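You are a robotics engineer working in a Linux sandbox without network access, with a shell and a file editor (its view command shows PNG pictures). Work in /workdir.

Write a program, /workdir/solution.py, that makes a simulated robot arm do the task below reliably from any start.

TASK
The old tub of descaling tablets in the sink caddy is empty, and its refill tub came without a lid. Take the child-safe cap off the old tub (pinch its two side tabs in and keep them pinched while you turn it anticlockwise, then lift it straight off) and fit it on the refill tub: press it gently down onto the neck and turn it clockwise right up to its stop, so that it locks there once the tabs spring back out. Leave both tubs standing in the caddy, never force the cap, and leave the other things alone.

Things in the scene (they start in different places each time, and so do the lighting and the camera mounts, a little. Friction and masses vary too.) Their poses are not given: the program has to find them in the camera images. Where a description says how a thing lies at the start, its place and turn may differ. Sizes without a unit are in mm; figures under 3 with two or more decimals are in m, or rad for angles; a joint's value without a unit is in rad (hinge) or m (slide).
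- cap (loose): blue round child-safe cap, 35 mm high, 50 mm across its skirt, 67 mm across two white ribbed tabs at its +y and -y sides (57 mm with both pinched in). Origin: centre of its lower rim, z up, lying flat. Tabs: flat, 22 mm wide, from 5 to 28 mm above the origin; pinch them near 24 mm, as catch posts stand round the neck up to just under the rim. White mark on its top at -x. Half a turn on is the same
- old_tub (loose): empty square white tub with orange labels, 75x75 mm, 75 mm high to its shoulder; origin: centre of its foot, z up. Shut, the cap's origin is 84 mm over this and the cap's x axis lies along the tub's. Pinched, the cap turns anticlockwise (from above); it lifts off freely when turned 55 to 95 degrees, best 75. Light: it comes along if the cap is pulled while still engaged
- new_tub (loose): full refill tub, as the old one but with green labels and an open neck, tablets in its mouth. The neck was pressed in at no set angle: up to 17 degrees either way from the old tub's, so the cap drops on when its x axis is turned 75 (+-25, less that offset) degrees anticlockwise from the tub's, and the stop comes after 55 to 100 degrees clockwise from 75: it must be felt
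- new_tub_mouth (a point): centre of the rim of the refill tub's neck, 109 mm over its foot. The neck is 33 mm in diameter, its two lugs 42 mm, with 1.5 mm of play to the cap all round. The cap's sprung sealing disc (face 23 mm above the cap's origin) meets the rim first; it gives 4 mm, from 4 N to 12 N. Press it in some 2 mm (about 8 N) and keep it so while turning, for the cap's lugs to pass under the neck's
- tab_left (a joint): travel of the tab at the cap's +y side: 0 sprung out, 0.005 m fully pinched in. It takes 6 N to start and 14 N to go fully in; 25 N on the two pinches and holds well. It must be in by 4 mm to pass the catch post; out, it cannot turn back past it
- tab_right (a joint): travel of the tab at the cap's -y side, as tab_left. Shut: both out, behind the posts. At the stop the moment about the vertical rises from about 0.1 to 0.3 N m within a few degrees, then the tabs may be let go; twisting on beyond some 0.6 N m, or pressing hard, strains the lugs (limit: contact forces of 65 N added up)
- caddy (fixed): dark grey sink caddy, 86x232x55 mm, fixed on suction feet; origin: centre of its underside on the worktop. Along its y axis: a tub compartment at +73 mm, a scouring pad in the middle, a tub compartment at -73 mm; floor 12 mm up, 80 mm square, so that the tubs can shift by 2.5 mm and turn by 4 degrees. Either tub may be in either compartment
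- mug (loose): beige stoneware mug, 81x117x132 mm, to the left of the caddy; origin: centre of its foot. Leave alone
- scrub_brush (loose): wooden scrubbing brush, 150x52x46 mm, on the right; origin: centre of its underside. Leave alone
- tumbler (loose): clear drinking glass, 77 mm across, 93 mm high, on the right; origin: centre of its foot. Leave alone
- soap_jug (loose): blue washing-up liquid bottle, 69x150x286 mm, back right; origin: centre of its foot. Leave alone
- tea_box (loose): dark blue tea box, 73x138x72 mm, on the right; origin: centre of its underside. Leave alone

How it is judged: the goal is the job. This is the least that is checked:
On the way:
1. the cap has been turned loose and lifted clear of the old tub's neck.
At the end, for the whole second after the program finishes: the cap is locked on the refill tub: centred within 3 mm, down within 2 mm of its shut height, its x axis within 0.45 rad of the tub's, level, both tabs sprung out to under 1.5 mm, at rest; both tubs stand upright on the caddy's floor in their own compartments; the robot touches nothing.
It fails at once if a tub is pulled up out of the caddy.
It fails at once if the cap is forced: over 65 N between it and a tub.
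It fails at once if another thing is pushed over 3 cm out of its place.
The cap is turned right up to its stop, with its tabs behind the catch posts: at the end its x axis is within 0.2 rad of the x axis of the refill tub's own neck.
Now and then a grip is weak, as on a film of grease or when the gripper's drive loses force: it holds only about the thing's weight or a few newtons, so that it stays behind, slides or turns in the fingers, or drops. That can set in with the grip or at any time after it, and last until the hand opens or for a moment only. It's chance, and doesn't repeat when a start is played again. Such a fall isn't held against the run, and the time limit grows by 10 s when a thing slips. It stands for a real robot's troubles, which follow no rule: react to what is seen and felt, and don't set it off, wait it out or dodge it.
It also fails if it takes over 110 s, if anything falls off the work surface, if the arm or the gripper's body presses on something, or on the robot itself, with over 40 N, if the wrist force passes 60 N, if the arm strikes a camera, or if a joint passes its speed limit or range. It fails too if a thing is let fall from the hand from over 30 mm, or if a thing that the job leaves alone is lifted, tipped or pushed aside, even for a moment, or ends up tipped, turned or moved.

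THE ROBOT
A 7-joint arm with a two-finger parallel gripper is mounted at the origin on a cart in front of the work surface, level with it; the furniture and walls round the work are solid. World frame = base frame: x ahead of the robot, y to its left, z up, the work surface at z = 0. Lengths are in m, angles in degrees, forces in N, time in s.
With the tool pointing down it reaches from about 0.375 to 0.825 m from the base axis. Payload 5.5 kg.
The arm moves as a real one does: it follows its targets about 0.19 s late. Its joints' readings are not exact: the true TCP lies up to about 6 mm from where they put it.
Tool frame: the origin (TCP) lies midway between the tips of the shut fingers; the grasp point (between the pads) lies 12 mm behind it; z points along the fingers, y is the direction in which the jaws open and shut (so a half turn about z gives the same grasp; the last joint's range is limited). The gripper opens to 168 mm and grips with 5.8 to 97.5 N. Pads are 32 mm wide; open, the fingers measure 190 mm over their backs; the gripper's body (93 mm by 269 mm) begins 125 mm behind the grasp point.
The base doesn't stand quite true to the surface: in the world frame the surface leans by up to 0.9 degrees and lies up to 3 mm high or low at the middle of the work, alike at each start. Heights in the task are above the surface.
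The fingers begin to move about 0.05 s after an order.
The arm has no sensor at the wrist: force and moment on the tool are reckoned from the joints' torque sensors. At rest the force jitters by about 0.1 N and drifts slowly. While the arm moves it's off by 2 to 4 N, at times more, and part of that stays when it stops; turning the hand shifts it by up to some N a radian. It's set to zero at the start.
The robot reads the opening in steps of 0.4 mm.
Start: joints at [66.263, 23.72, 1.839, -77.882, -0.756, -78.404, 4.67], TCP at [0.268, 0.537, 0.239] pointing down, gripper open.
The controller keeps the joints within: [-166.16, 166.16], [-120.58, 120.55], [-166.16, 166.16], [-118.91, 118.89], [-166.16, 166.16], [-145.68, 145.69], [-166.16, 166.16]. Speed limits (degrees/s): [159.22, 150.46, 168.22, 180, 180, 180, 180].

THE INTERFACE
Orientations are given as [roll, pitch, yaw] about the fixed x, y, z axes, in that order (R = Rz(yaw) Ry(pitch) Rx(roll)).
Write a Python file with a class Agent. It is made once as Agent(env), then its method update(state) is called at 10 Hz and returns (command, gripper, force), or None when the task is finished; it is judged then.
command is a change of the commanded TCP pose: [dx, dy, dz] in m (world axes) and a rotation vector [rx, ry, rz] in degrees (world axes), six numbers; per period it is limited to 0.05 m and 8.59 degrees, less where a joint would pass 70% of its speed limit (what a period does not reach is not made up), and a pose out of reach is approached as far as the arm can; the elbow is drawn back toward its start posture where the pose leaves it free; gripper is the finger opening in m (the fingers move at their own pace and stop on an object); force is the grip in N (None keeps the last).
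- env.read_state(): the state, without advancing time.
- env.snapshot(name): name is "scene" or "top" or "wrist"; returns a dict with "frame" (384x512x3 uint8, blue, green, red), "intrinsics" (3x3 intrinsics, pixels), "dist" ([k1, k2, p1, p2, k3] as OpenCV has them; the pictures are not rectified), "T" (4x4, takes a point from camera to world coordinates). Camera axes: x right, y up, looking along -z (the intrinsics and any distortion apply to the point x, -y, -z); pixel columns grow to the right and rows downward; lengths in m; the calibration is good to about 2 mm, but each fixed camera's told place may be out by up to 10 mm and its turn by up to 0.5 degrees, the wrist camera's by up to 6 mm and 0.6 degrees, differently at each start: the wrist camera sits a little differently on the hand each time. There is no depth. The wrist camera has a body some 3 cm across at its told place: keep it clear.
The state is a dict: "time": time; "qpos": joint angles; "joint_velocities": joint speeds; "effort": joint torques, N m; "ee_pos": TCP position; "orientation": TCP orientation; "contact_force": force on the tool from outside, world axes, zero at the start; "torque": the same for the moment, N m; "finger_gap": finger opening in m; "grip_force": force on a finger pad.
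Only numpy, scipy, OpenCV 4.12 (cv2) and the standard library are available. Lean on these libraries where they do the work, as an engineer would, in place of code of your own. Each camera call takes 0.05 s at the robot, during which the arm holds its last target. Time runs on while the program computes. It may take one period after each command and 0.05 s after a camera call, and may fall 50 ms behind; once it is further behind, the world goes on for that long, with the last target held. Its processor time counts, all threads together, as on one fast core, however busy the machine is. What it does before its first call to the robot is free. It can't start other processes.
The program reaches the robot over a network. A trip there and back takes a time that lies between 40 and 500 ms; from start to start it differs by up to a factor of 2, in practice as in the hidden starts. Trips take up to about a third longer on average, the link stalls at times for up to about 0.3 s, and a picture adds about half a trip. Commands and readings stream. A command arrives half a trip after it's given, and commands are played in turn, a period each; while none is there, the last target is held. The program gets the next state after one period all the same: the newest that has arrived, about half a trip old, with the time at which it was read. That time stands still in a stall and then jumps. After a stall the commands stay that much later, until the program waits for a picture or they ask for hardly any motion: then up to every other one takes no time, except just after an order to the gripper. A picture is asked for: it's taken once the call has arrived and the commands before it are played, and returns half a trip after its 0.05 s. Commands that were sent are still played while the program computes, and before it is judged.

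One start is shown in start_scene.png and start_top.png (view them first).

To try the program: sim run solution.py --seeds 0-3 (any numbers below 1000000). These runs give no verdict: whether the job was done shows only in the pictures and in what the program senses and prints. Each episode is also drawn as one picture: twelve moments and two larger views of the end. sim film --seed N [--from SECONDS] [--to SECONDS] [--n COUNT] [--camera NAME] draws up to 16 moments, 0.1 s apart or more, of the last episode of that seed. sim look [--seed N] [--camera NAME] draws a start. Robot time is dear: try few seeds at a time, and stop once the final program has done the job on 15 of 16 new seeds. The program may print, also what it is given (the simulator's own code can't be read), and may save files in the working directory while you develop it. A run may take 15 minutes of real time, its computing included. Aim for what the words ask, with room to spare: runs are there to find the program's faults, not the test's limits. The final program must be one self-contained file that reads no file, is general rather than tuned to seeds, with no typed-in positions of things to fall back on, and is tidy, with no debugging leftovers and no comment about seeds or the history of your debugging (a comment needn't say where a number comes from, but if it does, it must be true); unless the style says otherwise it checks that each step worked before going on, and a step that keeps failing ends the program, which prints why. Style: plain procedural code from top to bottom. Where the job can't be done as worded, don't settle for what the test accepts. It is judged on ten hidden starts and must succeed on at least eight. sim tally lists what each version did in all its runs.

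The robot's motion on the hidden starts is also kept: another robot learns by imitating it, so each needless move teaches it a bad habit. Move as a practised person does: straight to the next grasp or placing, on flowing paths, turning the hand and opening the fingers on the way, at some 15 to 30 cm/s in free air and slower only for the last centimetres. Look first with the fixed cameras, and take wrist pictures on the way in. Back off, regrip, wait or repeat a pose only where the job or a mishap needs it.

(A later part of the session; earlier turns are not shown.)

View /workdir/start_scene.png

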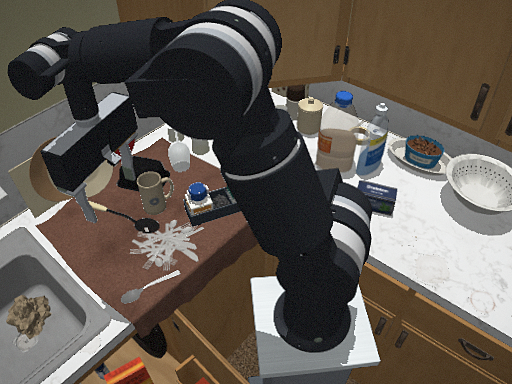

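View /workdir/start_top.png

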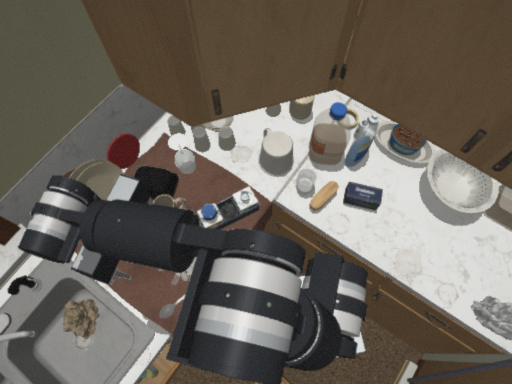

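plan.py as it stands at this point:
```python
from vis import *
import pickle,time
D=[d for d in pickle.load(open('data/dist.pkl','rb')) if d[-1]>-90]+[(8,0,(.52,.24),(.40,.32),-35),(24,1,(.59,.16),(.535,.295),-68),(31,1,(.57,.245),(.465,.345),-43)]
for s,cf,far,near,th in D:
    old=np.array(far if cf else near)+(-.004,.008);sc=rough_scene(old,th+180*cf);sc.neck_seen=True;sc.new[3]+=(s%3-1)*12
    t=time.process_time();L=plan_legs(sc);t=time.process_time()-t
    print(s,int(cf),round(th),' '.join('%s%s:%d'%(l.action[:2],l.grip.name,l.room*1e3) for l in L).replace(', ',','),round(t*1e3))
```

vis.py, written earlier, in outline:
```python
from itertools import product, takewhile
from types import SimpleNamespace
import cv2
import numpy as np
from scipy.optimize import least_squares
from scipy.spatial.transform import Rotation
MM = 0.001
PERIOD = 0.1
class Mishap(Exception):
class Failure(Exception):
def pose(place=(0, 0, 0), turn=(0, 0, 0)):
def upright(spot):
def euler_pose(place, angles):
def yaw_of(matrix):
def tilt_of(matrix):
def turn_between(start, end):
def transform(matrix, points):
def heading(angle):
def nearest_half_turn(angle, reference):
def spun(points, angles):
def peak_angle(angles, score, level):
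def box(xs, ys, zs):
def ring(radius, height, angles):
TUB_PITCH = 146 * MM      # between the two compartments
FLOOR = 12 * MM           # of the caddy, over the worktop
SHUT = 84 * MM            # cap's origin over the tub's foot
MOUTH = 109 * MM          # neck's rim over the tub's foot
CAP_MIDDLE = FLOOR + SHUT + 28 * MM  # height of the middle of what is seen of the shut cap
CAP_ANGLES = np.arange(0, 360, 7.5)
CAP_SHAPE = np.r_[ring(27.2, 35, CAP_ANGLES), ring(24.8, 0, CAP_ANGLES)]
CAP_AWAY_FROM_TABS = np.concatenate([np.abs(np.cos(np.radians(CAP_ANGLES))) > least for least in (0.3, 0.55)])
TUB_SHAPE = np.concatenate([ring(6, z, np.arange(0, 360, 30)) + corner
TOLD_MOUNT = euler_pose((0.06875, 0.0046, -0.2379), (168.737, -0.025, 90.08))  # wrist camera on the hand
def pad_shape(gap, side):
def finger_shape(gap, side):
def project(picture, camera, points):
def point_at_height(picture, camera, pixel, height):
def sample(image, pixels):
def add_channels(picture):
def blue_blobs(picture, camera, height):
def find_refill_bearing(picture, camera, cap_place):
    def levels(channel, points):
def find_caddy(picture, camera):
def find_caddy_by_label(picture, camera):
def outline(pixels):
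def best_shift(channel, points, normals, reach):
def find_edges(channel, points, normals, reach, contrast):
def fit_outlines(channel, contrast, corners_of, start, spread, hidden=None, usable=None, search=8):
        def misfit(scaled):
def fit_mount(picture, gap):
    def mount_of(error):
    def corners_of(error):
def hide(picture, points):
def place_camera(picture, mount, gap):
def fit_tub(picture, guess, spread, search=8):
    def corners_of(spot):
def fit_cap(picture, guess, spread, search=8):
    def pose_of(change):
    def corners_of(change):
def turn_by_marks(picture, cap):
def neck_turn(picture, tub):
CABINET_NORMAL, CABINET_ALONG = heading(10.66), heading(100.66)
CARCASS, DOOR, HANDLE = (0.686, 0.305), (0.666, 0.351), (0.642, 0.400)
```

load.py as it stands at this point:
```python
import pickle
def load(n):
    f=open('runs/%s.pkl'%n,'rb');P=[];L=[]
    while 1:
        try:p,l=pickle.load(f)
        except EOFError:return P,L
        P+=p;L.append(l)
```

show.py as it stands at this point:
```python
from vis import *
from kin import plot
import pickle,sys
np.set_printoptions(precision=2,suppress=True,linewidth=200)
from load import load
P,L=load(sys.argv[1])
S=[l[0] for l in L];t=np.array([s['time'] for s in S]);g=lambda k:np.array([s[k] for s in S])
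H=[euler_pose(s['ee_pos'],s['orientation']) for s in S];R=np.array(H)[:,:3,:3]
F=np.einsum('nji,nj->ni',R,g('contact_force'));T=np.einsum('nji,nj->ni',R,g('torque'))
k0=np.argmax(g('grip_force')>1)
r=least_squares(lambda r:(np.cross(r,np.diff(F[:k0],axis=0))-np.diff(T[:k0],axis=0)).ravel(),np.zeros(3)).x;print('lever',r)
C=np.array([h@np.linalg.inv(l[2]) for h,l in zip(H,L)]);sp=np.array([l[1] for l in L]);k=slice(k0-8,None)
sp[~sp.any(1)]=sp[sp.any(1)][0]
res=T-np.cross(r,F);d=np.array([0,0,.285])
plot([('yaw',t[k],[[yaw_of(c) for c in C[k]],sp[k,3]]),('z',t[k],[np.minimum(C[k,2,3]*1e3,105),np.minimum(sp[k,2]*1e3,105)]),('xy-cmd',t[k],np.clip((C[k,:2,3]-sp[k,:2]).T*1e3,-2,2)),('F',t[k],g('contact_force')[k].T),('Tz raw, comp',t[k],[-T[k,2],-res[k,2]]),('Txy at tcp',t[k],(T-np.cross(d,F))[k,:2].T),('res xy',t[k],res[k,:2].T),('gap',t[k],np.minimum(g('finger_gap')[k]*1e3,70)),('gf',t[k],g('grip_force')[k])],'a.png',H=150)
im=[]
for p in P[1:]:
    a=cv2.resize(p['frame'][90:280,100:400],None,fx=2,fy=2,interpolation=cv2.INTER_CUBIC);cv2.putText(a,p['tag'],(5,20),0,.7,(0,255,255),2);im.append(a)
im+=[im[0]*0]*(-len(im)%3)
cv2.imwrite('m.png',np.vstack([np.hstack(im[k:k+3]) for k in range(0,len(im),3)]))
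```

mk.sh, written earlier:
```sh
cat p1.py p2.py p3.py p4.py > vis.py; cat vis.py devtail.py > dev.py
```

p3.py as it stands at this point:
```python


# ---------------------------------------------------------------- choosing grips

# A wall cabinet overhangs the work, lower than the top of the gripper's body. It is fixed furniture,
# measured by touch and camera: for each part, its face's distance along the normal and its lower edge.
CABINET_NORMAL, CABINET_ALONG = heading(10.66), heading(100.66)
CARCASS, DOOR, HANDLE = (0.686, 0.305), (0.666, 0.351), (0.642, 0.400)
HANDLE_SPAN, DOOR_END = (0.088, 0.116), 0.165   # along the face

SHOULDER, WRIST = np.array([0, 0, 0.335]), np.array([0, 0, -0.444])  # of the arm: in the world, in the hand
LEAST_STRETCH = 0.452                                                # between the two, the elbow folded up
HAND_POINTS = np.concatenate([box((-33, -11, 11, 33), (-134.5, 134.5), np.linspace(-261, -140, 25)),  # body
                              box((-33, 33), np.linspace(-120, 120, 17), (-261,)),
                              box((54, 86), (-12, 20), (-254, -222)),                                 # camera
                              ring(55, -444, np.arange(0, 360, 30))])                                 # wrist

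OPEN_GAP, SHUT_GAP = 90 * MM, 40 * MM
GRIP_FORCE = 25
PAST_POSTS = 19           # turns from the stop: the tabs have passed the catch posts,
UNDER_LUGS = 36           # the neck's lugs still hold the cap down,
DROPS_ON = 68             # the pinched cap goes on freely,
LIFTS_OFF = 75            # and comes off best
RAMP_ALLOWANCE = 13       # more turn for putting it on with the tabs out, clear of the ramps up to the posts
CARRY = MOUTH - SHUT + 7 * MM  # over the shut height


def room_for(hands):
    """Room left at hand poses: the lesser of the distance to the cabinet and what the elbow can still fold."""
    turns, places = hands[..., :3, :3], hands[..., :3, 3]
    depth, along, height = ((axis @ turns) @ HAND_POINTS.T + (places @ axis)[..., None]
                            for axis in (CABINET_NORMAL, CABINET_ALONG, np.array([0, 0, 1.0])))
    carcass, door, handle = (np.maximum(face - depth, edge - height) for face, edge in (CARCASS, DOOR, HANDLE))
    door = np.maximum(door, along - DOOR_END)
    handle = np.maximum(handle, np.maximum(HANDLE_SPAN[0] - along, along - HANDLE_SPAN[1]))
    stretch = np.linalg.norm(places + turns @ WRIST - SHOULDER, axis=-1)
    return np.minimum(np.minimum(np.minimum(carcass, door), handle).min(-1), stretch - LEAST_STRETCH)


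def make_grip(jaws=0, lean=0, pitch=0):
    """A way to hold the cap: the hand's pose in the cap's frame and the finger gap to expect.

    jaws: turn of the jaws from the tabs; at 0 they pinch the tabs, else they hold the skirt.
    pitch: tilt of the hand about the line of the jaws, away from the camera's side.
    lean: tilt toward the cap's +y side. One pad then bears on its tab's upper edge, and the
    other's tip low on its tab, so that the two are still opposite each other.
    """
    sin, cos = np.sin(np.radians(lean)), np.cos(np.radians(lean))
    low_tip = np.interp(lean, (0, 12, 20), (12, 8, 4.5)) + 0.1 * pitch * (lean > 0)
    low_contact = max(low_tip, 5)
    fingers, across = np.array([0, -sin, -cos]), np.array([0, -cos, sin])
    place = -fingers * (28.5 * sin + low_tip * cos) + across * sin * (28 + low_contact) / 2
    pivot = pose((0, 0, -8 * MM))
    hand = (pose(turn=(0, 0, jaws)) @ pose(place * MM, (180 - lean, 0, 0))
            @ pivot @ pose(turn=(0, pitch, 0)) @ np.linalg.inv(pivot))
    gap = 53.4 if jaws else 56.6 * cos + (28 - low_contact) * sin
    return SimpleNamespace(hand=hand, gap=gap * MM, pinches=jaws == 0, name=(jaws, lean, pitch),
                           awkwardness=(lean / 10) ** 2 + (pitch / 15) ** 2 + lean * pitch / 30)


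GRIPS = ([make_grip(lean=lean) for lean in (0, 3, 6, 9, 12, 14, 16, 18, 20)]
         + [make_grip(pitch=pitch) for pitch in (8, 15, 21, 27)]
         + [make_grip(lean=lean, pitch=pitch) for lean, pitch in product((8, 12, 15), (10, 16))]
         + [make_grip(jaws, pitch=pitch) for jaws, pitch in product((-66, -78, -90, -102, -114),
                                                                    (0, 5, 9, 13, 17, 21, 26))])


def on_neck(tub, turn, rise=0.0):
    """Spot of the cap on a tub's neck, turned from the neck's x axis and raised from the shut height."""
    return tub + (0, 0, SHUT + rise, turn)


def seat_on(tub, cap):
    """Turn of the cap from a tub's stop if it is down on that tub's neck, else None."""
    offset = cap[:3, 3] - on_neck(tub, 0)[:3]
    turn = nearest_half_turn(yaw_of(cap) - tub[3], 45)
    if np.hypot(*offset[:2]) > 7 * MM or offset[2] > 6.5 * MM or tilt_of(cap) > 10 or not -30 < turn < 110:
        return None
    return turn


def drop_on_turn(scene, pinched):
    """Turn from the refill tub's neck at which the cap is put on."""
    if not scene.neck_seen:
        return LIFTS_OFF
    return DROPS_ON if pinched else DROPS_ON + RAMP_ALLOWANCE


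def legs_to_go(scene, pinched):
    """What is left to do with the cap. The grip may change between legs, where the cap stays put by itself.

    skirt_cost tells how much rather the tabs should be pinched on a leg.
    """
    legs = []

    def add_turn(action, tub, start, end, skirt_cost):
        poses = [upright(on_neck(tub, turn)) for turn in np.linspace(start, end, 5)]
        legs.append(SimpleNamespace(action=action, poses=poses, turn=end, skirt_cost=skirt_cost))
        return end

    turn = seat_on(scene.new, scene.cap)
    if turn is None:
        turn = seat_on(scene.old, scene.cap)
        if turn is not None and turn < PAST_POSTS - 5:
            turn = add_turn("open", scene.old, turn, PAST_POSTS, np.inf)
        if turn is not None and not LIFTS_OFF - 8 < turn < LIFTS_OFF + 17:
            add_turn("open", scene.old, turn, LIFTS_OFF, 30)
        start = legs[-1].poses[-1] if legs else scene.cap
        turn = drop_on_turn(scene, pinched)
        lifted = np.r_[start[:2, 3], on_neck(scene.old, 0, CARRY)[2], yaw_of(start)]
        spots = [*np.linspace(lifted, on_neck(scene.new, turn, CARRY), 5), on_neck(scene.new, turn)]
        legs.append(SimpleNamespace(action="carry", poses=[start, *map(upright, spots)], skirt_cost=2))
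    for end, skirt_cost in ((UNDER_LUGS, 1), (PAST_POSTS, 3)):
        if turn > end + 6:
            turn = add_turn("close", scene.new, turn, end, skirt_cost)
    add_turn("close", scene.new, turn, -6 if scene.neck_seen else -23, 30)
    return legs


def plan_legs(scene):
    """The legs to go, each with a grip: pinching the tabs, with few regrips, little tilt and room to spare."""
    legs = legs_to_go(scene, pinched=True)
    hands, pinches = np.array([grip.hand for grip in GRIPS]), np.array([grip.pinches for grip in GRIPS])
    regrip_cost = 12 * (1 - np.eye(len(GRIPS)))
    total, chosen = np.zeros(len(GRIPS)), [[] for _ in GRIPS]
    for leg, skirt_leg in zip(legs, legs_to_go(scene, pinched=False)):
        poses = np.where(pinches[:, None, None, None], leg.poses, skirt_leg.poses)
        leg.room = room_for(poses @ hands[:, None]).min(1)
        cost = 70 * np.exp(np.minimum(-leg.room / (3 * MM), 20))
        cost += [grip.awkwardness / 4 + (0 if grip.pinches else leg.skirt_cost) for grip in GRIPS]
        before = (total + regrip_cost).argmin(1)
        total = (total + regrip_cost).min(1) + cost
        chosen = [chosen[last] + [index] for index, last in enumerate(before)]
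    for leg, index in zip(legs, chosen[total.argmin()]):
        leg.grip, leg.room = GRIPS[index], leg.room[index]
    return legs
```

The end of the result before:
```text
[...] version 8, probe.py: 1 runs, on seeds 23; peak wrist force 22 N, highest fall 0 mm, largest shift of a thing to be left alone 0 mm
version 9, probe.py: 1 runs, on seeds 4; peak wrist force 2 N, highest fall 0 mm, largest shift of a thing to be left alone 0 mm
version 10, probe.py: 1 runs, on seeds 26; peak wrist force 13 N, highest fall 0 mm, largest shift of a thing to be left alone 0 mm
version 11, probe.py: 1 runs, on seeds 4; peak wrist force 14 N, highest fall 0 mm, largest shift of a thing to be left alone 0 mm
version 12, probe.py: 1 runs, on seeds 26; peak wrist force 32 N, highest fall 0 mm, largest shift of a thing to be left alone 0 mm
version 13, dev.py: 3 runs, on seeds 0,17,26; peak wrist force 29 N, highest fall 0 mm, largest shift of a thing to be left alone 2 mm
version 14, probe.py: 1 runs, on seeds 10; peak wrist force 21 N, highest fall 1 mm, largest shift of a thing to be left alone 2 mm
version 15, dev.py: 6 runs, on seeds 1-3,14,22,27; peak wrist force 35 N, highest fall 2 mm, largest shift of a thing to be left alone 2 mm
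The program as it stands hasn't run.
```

```bash
cd /workdir && sed -i 's/(0, 3, 6, 9, 12, 14, 16, 18, 20)/(0, 3, 6, 9, 12, 14, 16)/' p3.py && sh mk.sh && python3 plan.py; sim --help; ls runs
```

View /workdir/start_scene.png

View /workdir/start_top.png

```text
0 1 -56 op(0,0,21):26 op(-78,0,13):25 ca(-78,0,13):23 cl(0,3,0):18 cl(0,3,0):25 cl(0,3,0):25 62
1 1 -32 op(0,16,0):7 op(0,16,0):8 ca(-114,0,9):25 cl(0,0,0):62 cl(0,0,0):55 cl(0,0,0):58 60
2 1 -69 op(0,0,15):26 op(-66,0,17):28 ca(-66,0,17):25 cl(0,14,0):19 cl(0,14,0):20 cl(0,14,0):22 63
3 1 -56 op(0,0,21):11 op(-78,0,17):17 ca(-78,0,17):24 cl(0,12,0):22 cl(0,12,0):25 cl(0,12,0):25 63
4 1 -64 op(0,14,0):40 op(0,14,0):21 ca(0,14,0):20 cl(0,14,0):47 cl(0,14,0):58 cl(0,14,0):63 61
5 0 -45 op(0,3,0):40 op(0,3,0):29 ca(0,3,0):27 cl(0,3,0):27 cl(0,3,0):27 cl(0,3,0):29 63
6 0 -81 op(0,15,10):51 op(0,15,10):19 ca(0,15,10):10 cl(0,15,10):25 cl(0,15,10):38 cl(0,15,10):29 65
7 1 -44 op(0,16,0):8 op(0,16,0):8 ca(-114,0,9):29 cl(0,0,0):44 cl(0,0,0):44 cl(0,0,0):45 65
9 0 -42 op(0,6,0):46 op(0,6,0):27 ca(0,6,0):5 cl(0,6,0):19 cl(0,6,0):22 cl(0,6,0):34 65
10 1 -78 op(0,9,0):38 op(0,9,0):23 ca(0,9,0):20 cl(0,9,0):40 cl(0,9,0):42 cl(0,9,0):61 65
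11 0 -54 op(0,16,0):89 op(0,16,0):26 ca(0,16,0):17 cl(0,16,0):24 cl(0,16,0):22 cl(0,16,0):23 62
12 1 -42 op(0,9,0):26 op(0,9,0):23 ca(0,9,0):19 cl(0,9,0):20 cl(0,9,0):45 cl(0,9,0):62 67
13 1 -54 op(0,12,0):28 op(0,12,0):22 ca(0,12,0):18 cl(0,12,0):39 cl(0,12,0):72 cl(0,12,0):82 65
14 0 -50 op(0,12,0):24 op(0,12,0):17 ca(-102,0,26):23 cl(-102,0,26):27 cl(-66,0,26):31 cl(-66,0,26):21 60
15 0 -70 op(0,3,0):79 op(0,3,0):60 ca(0,3,0):19 cl(0,3,0):25 cl(0,3,0):59 cl(0,3,0):55 61
16 1 -50 op(0,12,0):28 op(0,12,0):23 ca(0,12,0):18 cl(0,12,0):32 cl(0,12,0):63 cl(0,12,0):87 62
17 0 -57 op(0,6,0):20 op(0,6,0):20 ca(-90,0,13):26 cl(-90,0,13):26 cl(-90,0,13):20 cl(0,15,10):16 63
18 0 -39 op(0,0,0):57 op(0,0,0):56 ca(-78,0,9):21 cl(-78,0,9):25 cl(-78,0,9):29 cl(0,0,21):20 64
19 0 -66 op(0,9,0):75 op(0,9,0):65 ca(0,9,0):16 cl(0,9,0):16 cl(0,9,0):21 cl(0,9,0):35 62
20 0 -78 op(0,9,0):61 op(0,9,0):43 ca(0,9,0):21 cl(0,9,0):23 cl(0,9,0):42 cl(0,9,0):40 61
21 0 -52 op(0,3,0):68 op(0,3,0):54 ca(0,3,0):20 cl(0,3,0):25 cl(0,3,0):41 cl(0,3,0):59 63
22 0 -50 op(0,6,0):19 op(0,6,0):19 ca(-78,0,17):16 cl(-78,0,17):23 cl(-78,0,17):25 cl(0,12,16):15 68
23 1 -57 op(0,0,21):23 op(-78,0,13):20 ca(-78,0,13):29 cl(0,3,0):22 cl(0,3,0):22 cl(0,3,0):31 64
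25 1 -49 op(0,9,0):42 op(0,9,0):21 ca(0,9,0):18 cl(0,9,0):18 cl(0,9,0):37 cl(0,9,0):53 64
26 0 -58 op(0,0,0):69 op(0,0,0):69 ca(0,0,0):32 cl(0,0,0):33 cl(0,0,0):33 cl(0,0,0):54 65
27 1 -78 op(0,15,16):32 op(0,15,16):8 ca(0,15,16):6 cl(0,15,16):26 cl(0,15,16):54 cl(0,15,16):64 67
28 1 -50 op(0,14,0):25 op(0,14,0):22 ca(0,14,0):17 cl(0,14,0):35 cl(0,14,0):73 cl(0,14,0):93 63
29 1 -47 op(0,3,0):31 op(0,3,0):25 ca(0,3,0):18 cl(0,3,0):51 cl(0,3,0):55 cl(0,3,0):60 63
30 0 -61 op(0,0,0):37 op(0,0,0):37 ca(0,0,0):36 cl(0,0,0):36 cl(0,0,0):36 cl(0,0,0):36 61
32 0 -40 op(0,3,0):33 op(0,3,0):27 ca(-114,0,17):21 cl(-114,0,17):21 cl(-66,0,17):20 cl(-66,0,17):23 60
33 1 -48 op(0,3,0):32 op(0,3,0):25 ca(0,3,0):18 cl(0,3,0):59 cl(0,3,0):67 cl(0,3,0):73 64
34 0 -54 op(0,0,0):66 op(0,0,0):66 ca(0,0,0):30 cl(0,0,0):33 cl(0,0,0):33 cl(0,0,0):58 57
35 0 -35 op(0,12,0):55 op(0,12,0):16 ca(0,12,0):11 cl(0,12,0):8 cl(0,12,0):8 cl(0,12,0):8 33
8 0 -35 op(0,12,0):60 op(0,12,0):18 ca(0,12,0):16 cl(0,12,0):10 cl(0,12,0):10 cl(0,12,0):8 33
24 1 -68 op(0,0,21):30 op(-66,0,17):16 ca(-66,0,17):24 cl(-66,0,17):47 cl(0,0,15):27 cl(0,0,15):49 38
31 1 -43 op(0,15,16):10 op(-90,0,17):21 ca(-90,0,17):22 cl(0,0,0):31 cl(0,0,0):31 cl(0,0,0):32 36
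usage: sim [-h] {run,look,film,tally} ...

positional arguments:
  {run,look,film,tally}

options:
  -h, --help            show this help message and exit
0.pkl
1.pkl
2.pkl
3.pkl
4.pkl
5.pkl
6.pkl
7.pkl
8.pkl
9.pkl
```

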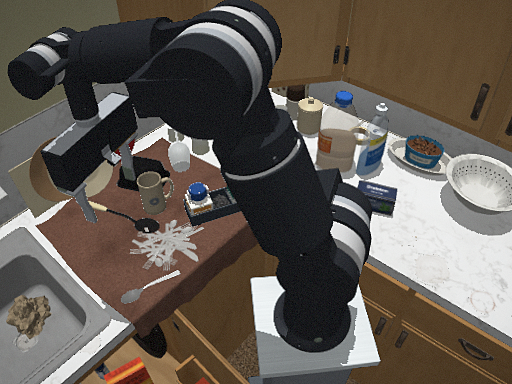

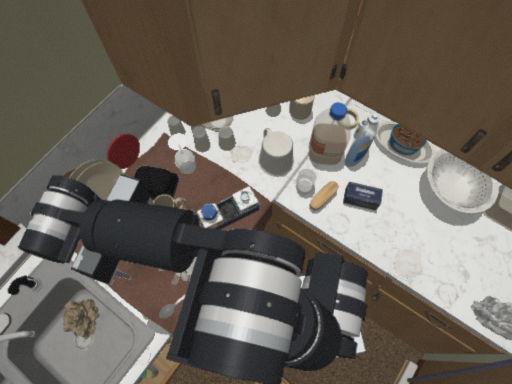

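```bash
cd /workdir && cat > op.py <<'E'
from vis import *
from load import load
import sys
np.set_printoptions(precision=1,suppress=True,floatmode='fixed',sign=' ',linewidth=220)
for n in sys.argv[1:]:
    P,L=load(n)
    k=next(i for i,l in enumerate(L) if l[0]['grip_force']>15)
    z0=L[k][1][2]
    r=[]
    for st,sp,G,tg,gap in L[k-4:k+32:2]:
        H=euler_pose(st['ee_pos'],st['orientation']);c=H@np.linalg.inv(G)
        r.append((st['time'],(sp[2]-z0)*1e3,(c[2,3]-z0)*1e3,yaw_of(c)-L[k][1][3],st['contact_force'][2],np.hypot(*st['contact_force'][:2])))
    print(n,'tilt',round(tilt_of(L[k][2]@pose(turn=(180,0,0)))));print(np.array(r).T)
E
python3 op.py 1 2 3 4 5 6 7 8 9
```

```text
1 tilt 20
[[ 5.4  5.6  5.8  6.0  6.2  6.4  6.6  6.8  7.0  7.2  7.4  7.6  7.8  8.0  8.2  8.4  8.6  8.8]
 [ 0.0  0.0  0.0  0.0  0.0  0.0  0.0  0.0  0.0  0.0  0.0  0.0  0.0  0.8  6.6 16.0 25.4 31.2]
 [ 2.0  1.0  0.7  0.4  0.1 -0.4 -0.9 -0.9 -0.8 -0.7 -0.3 -0.3 -0.1 -0.0  0.0 -0.5  0.4  3.7]
 [-0.1  0.0  0.1  0.1  0.1  0.2  2.0  7.0 14.9 24.9 36.0 46.7 56.1 63.0 66.8 68.1 68.1 68.2]
 [-0.2  0.1  5.2  8.9  9.5 10.4 15.1 14.5 15.1 16.1 10.5 11.7  9.9  9.4  9.6 19.9  9.4  1.9]
 [ 0.9  1.3  1.1  1.7  1.2  0.7  0.6  0.2  1.0  1.3  1.0  0.9  2.1  2.0  2.5  1.4  3.6  1.4]]
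2 tilt 6
[[ 4.6  4.8  5.0  5.2  5.4  5.6  5.8  6.0  6.2  6.4  6.6  6.8  7.0  7.2  7.4  7.6  7.8  8.0]
 [ 0.0  0.0  0.0  0.0  0.0  0.0  0.0  0.0  0.0  0.0  0.0  0.0  0.0  0.0  0.0  0.0  0.0  0.0]
 [ 2.2  0.6 -0.1 -0.5 -0.9 -1.0 -1.2 -1.2 -1.2 -1.1 -1.0 -0.8 -0.5 -0.5 -0.5 -0.7 -0.3  0.8]
 [-0.1  0.1  0.1  0.1  0.1  0.1  2.2  7.5 15.6 25.6 36.6 47.3 56.6 63.4 67.0 67.9 67.9 67.0]
 [ 3.1  2.5 10.1 11.6 12.2 12.1 12.2 13.0 13.0 11.8 11.3 11.0  7.8  8.6  8.7  0.5  0.2  0.6]
 [ 2.0  2.2  3.4  3.3  3.3  3.0  1.3  1.6  1.2  1.0  1.1  1.1  0.6  0.7  2.8  1.2  0.6  0.9]]
3 tilt 0
[[ 5.1  5.3  5.5  5.7  5.9  6.1  6.3  6.5  6.7  6.9  7.1  7.8  8.0  8.2  8.4  8.6  8.8  9.0]
 [ 0.0  0.0  0.0  0.0  0.0  0.0  0.0  0.0  0.0  0.0  0.0  0.0  0.0  0.0 -0.2 -0.2 -0.2 -0.2]
 [ 1.4 -0.3 -0.8  0.0  0.4  0.5  0.4  0.5  0.6  0.5  0.7  0.6  0.5  0.5  1.1  2.1  2.3  0.9]
 [-0.1  0.1  0.0  0.0  0.0  0.7  5.2 11.1 13.5 14.0 14.0 14.0 14.0 14.0 13.7 12.5 11.8 11.7]
 [-0.3 -0.3 -3.3 -3.5 -3.9 -4.2 -3.6 -2.6 -1.7  0.7  0.2  0.9  0.9  1.0  0.9  0.8  1.4  1.9]
 [ 1.4  1.1  1.5  1.9  2.1  2.1  2.2  2.4  2.3  2.2  1.8  1.7  1.7  1.8  1.6  1.7  2.1  1.6]]
4 tilt 21
[[ 5.7  5.9  6.1  6.3  6.5  6.7  6.9  7.1  7.3  7.5  7.7  7.9  8.7  8.9  9.1  9.3  9.5  9.7]
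 [ 0.0  0.0  0.0  0.0  0.0  0.0  0.0  0.0  0.0  0.0  0.0  0.0  0.0  0.0  0.0  0.0  0.0  0.0]
 [ 1.4  1.4  1.1  0.6  0.4  0.5 -0.4 -0.3  1.7  1.3  1.0  0.8  0.3  0.3  0.2  0.1  1.5  5.3]
 [-0.0 -0.0 -0.0 -0.0 -0.0 -0.0  2.9  9.5 15.9 18.3 18.8 18.9 19.0 19.0 18.4 14.7  7.0 -3.9]
 [-1.1 -1.9  6.4  8.0  8.2  8.2  9.5 10.2  3.8  5.5 -0.5 -1.5 -1.7 -1.8 -1.9 -1.6 -1.8 -1.9]
 [ 1.3  1.6  1.5  1.2  1.1  2.2  3.1  1.0  1.5  2.5  2.0  2.0  2.1  2.0  2.5  1.8  1.6  1.6]]
5 tilt 22
[[ 5.5  5.7  5.9  6.1  6.3  6.5  6.7  6.9  7.1  7.3  7.5  7.7  7.9  8.1  8.3  8.5  8.7  8.9]
 [ 0.0  0.0  0.0  0.0  0.0  0.0  0.0  0.1  0.2  0.5  0.7  0.8  1.1  1.1  1.1  1.1  1.1  1.1]
 [ 1.5  1.6  1.7  1.6  1.6  1.7  0.4 -0.3 -0.2 -0.1  0.2  0.5  0.3  1.4  1.3  1.1  1.1  1.2]
 [ 0.2 -0.0 -0.1 -0.1 -0.1 -0.1  0.6  4.1 10.4 20.0 30.9 42.3 53.2 62.6 69.6 73.6 74.8 74.9]
 [ 1.5  1.8  4.8  8.9  8.3  8.6 11.2 15.2 13.5 21.4 22.3 14.8 29.3 11.5 10.8 10.7 10.2  9.6]
 [ 2.5  2.3  2.9  4.8  3.4  3.7  1.4  1.5  2.3  3.4  1.9  4.2  6.2  4.5  4.5  3.3  0.4  1.5]]
6 tilt 20
[[ 5.5  5.7  5.9  6.1  6.3  6.5  6.7  6.9  7.1  7.3  7.5  7.7  7.9  8.1  8.3  8.5  8.7  9.6]
 [ 0.0  0.0  0.0  0.0  0.0  0.0  0.0  0.2  0.5  0.7  1.0  1.0  1.0  1.0  1.0  1.0  1.0  1.0]
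 [ 1.3  1.0  1.0  0.9  0.9  0.8  0.1 -1.0 -1.0 -0.5 -0.3 -0.3 -0.1 -0.3 -2.4  0.5 20.1 60.2]
 [ 0.1  0.0  0.0  0.0  0.0  0.0  0.4  3.5  9.6 18.5 29.4 40.7 51.8 61.5 66.7 67.8 67.8 67.8]
 [ 3.2  3.1 -0.3  5.2  6.7  7.9 13.7 16.9 18.3 18.0 17.3 20.6 13.6 22.6  2.2  0.3 -0.0  0.1]
 [ 2.4  2.7  2.8  3.4  4.1  4.8  6.4  3.4  1.5  2.3  8.4  3.6  6.7 11.5  4.2  3.7  3.0  3.6]]
7 tilt 6
[[ 5.1  5.3  5.5  5.7  5.9  6.1  6.3  6.5  6.7  6.9  7.1  7.3  7.5  7.7  7.9  8.1  8.3  8.5]
 [ 0.0  0.0  0.0  0.0  0.0  0.0  0.0  0.0  0.0  0.0  0.0  0.0  0.0  0.0  0.0  0.0  0.0  0.0]
 [ 1.6  0.8  0.5  0.2 -0.1 -0.5 -1.1 -1.1 -1.1 -1.0 -0.9 -0.6 -0.5 -0.5 -0.5 -0.8 -0.8  0.0]
 [-0.0  0.1  0.1  0.1  0.1  0.2  1.6  6.2 13.8 23.7 35.0 46.6 57.2 65.9 71.8 74.6 75.0 75.1]
 [ 1.7  1.5 10.0 11.0 11.5 12.4 13.7 13.8 13.6 12.7 12.4 11.0  9.9 10.0 11.0 11.4 11.1 -0.3]
 [ 1.3  1.1  1.5  1.5  1.7  1.9  1.5  0.7  0.7  1.2  0.6  1.1  0.9  1.6  1.9  0.6  2.7  1.1]]
8 tilt 22
[[ 5.1  5.3  5.5  5.7  5.9  6.1  6.3  6.5  6.7  6.9  7.1  7.3  7.5  7.7  7.9  8.1  8.3  8.5]
 [ 0.0  0.0  0.0  0.0  0.0  0.0  0.1  0.4  0.6  0.8  1.1  1.3  1.6  4.6 12.6 22.5 30.5 33.4]
 [ 1.0  1.0  0.9  0.9  0.9  0.3 -1.1 -1.0 -0.8 -0.6 -0.4 -0.2 -0.2  1.2  1.3  1.7  3.9 11.8]
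 [-0.1  0.0  0.0  0.0  0.0  0.3  3.1  9.1 18.0 28.6 40.0 51.2 60.9 68.5 73.1 74.8 74.9 75.1]
 [ 2.1  2.5  5.2  5.2  6.9 11.8 18.8 20.2 19.9 20.3 20.3 22.5 23.8  8.9  9.5  9.1  4.1 -1.3]
 [ 2.7  2.3  2.7  2.0  2.3  3.4  3.0  3.5  3.1  1.5  1.3  3.0  4.6  6.2  5.3  0.7  3.3  0.9]]
9 tilt 12
[[ 4.4  4.6  4.8  5.0  5.2  5.4  5.6  5.8  6.0  6.2  6.4  6.6  6.8  7.0  7.2  7.4  7.6  8.4]
 [ 0.0  0.0  0.0  0.0  0.0  0.0  0.0  0.0  0.0  0.0  0.0  0.0  0.0  0.0  0.0  0.0  0.0  0.0]
 [ 1.9  1.1  0.7  0.6  0.3 -0.1 -1.2 -1.1 -1.0 -1.0 -0.9 -0.7 -0.6 -0.5 -0.4 -0.8 -0.8  0.6]
 [-0.2 -0.1  0.0  0.1  0.2  0.3  2.3  7.4 15.5 25.7 37.1 48.7 59.0 67.3 72.7 75.0 75.2 75.0]
 [ 1.1  1.6  6.7  9.9 11.1 11.9 12.8 11.6 12.7 11.8 11.6 10.9  9.5  9.8 10.2 11.7  8.9 -1.2]
 [ 1.1  0.9  1.5  4.1  5.2  6.0  6.1  6.9  7.7  6.8  3.6  1.1  0.7  1.0  1.3  5.1  2.8  1.1]]
```

```bash
cd /workdir && python3 show.py 9 >/dev/null; cat > gp.py <<'E'
from vis import *
from load import load
import sys
np.set_printoptions(precision=1,suppress=True,floatmode='fixed',sign=' ',linewidth=250)
for n in sys.argv[1:]:
    P,L=load(n)
    k=next(i for i,l in enumerate(L) if l[1][2]>0.105)
    print(n);print(np.array([(l[0]['time'],l[0]['finger_gap']*1e3,l[0]['grip_force']) for l in L[k-6:k+44:2]]).T)
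E
python3 gp.py 1 2 3 4 5 6 7 8 9
```

View /workdir/a.png

```text
1
[[  7.8   8.0   8.2   8.4   8.6   8.8   9.0   9.2   9.4   9.6   9.8  10.0  10.2  10.4  11.1  11.3  11.5  11.7  11.9  12.1  12.3  12.5  12.7  12.9  13.1]
 [ 61.4  61.4  61.4  61.4  61.4  61.4  61.4  61.4  61.4  61.4  61.4  61.4  61.4  61.4  61.4  61.4  61.4  61.4  61.4  61.4  61.4  61.4  61.4  61.4  61.4]
 [ 25.4  25.3  25.3  26.2  25.3  25.0  24.8  24.7  24.6  24.7  24.7  24.7  24.7  24.7  24.7  24.7  24.7  24.6  24.7  24.7  24.7  24.7  24.7  24.7  24.7]]
2
[[  9.9  10.1  10.3  10.5  10.7  10.9  11.1  11.3  11.5  11.7  11.9  12.1  12.3  12.5  13.2  13.4  13.6  13.8  14.0  14.2  14.4  14.6  14.8  15.0  15.2]
 [ 71.5  53.1  53.1  53.1  53.1  53.1  53.1  53.1  53.1  53.1  53.1  53.1  53.1  53.1  53.1  53.1  53.1  53.1  53.1  53.1  53.1  53.1  53.1  53.1  53.1]
 [  0.0  24.8  24.8  24.8  24.8  24.8  24.8  24.8  24.8  24.8  24.8  24.8  24.8  24.8  24.8  24.8  24.8  24.8  24.8  24.8  24.8  24.8  24.8  24.8  24.8]]
3
[[ 25.1  25.3  25.5  25.7  25.9  26.1  26.3  26.5  26.7  26.9  27.1  27.3  27.5  27.7  28.3  28.5  28.7  28.9  29.1  29.3  29.5  29.7  29.9  30.1  30.3]
 [ 82.7  53.8  53.8  53.8  53.8  53.8  53.8  53.8  53.8  53.8  53.8  53.8  53.8  53.8  53.8  53.8  53.8  53.8  53.8  53.8  53.8  53.8  53.8  53.8  53.8]
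 [  0.0  25.0  25.0  25.0  25.0  25.0  25.0  25.0  25.0  25.0  25.0  25.0  25.0  25.0  25.0  25.0  25.0  25.0  25.0  25.0  25.0  25.0  25.0  25.0  25.0]]
4
[[ 13.0  13.2  14.0  14.2  14.4  14.6  14.8  15.0  15.2  15.4  15.6  15.8  16.0  16.2  17.0  17.2  17.4  17.6  17.8  18.0  18.2  18.4  18.6  18.8  19.0]
 [ 53.8  53.8  53.8  53.8  53.8  53.8  53.8  53.8  53.8  53.8  53.8  53.8  53.8  53.8  53.8  53.8  53.8  53.8  53.8  53.8  53.8  53.8  53.8  53.8  53.8]
 [ 25.0  25.0  25.0  25.0  25.0  25.0  25.0  25.0  25.0  25.0  25.0  25.0  25.0  25.0  25.0  25.0  25.0  25.0  25.0  25.0  25.0  25.0  25.0  25.0  25.0]]
5
[[ 12.0  12.2  12.4  12.6  12.8  13.0  13.2  13.4  13.6  13.8  14.0  14.2  14.4  14.6  14.8  15.8  15.9  16.1  16.4  16.6  16.8  16.9  17.1  17.3  17.6]
 [ 89.5  54.1  53.4  54.9  54.9  54.9  54.9  54.9  45.1  40.1  40.1  55.2  88.1  89.9  89.9  89.9  89.9  89.9  89.9  89.9  89.9  89.9  89.9  89.9  89.5]
 [  0.0  22.7  25.0   1.6   1.6   1.6   1.6   1.6   2.1   0.0   0.0   0.0   0.0   0.0   0.0   0.0   0.0   0.0   0.0   0.0   0.0   0.0   0.0   0.0   0.0]]
6
[[ 22.2  22.4  22.6  22.8  23.0  23.2  23.4  23.6  23.8  24.0  24.2  24.4  24.6  24.8  25.8  25.9  26.1  26.4  26.6  26.8  26.9  27.1  27.4  27.6  27.8]
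 [ 79.8  53.8  53.8  53.8  53.8  53.8  53.8  53.8  53.8  53.8  53.8  53.8  53.8  53.8  53.8  53.8  53.8  53.8  53.8  53.8  53.8  53.8  53.8  53.8  53.8]
 [  0.0  25.0  25.0  25.0  25.0  25.0  25.0  25.0  25.0  25.0  25.0  25.0  25.0  25.0  25.0  25.0  25.0  25.0  25.0  25.0  25.0  25.0  25.0  25.0  25.0]]
7
[[ 11.7  11.9  12.1  12.3  12.5  12.7  12.9  13.1  13.3  13.5  13.7  13.9  14.1  14.3  15.1  15.3  15.5  15.7  15.9  16.1  16.3  16.5  16.7  16.9  17.1]
 [ 79.8  53.8  53.8  53.8  53.8  53.8  53.8  53.8  53.8  53.8  53.8  53.8  53.8  53.8  53.8  53.8  53.8  53.8  53.8  53.8  53.8  53.8  53.8  53.8  53.8]
 [  0.0  25.0  25.0  25.0  25.0  25.0  25.0  25.0  25.0  25.0  25.0  25.0  25.0  25.0  25.0  25.0  25.0  25.0  25.0  25.0  25.0  25.0  25.0  25.0  25.0]]
8
[[  7.3   7.5   7.7   7.9   8.1   8.3   8.5   8.7   8.9   9.1   9.3   9.5   9.7   9.9  10.6  10.8  11.0  11.2  11.4  11.6  11.8  12.0  12.2  12.4  12.6]
 [ 59.9  59.9  59.9  59.9  59.9  59.9  59.9  59.9  59.9  59.9  59.9  59.9  59.9  59.9  59.9  59.9  59.9  59.9  59.9  59.9  59.9  59.9  59.9  59.9  59.9]
 [ 24.9  25.0  24.4  24.5  24.5  24.3  24.0  24.1  24.1  24.1  24.1  24.1  24.1  24.1  24.1  24.1  24.1  24.1  24.1  24.1  24.1  24.1  24.2  24.3  24.3]]
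9
[[ 11.2  11.4  11.6  11.8  12.0  12.2  12.4  12.6  12.8  13.0  13.2  13.4  13.6  13.8  14.5  14.7  14.9  15.1  15.3  15.5  15.7  15.9  16.1  16.3  16.5]
 [ 89.2  53.8  53.8  53.8  53.8  53.8  53.8  53.8  53.8  53.8  53.8  53.8  53.8  53.8  53.8  53.8  53.8  53.8  53.8  53.8  53.8  53.8  53.8  53.8  53.8]
 [  0.0  25.3  25.0  25.0  25.0  25.0  25.0  25.0  25.0  25.0  25.0  25.0  25.0  25.0  25.0  25.0  25.0  25.0  25.0  25.0  25.0  25.0  25.0  25.0  25.0]]
```

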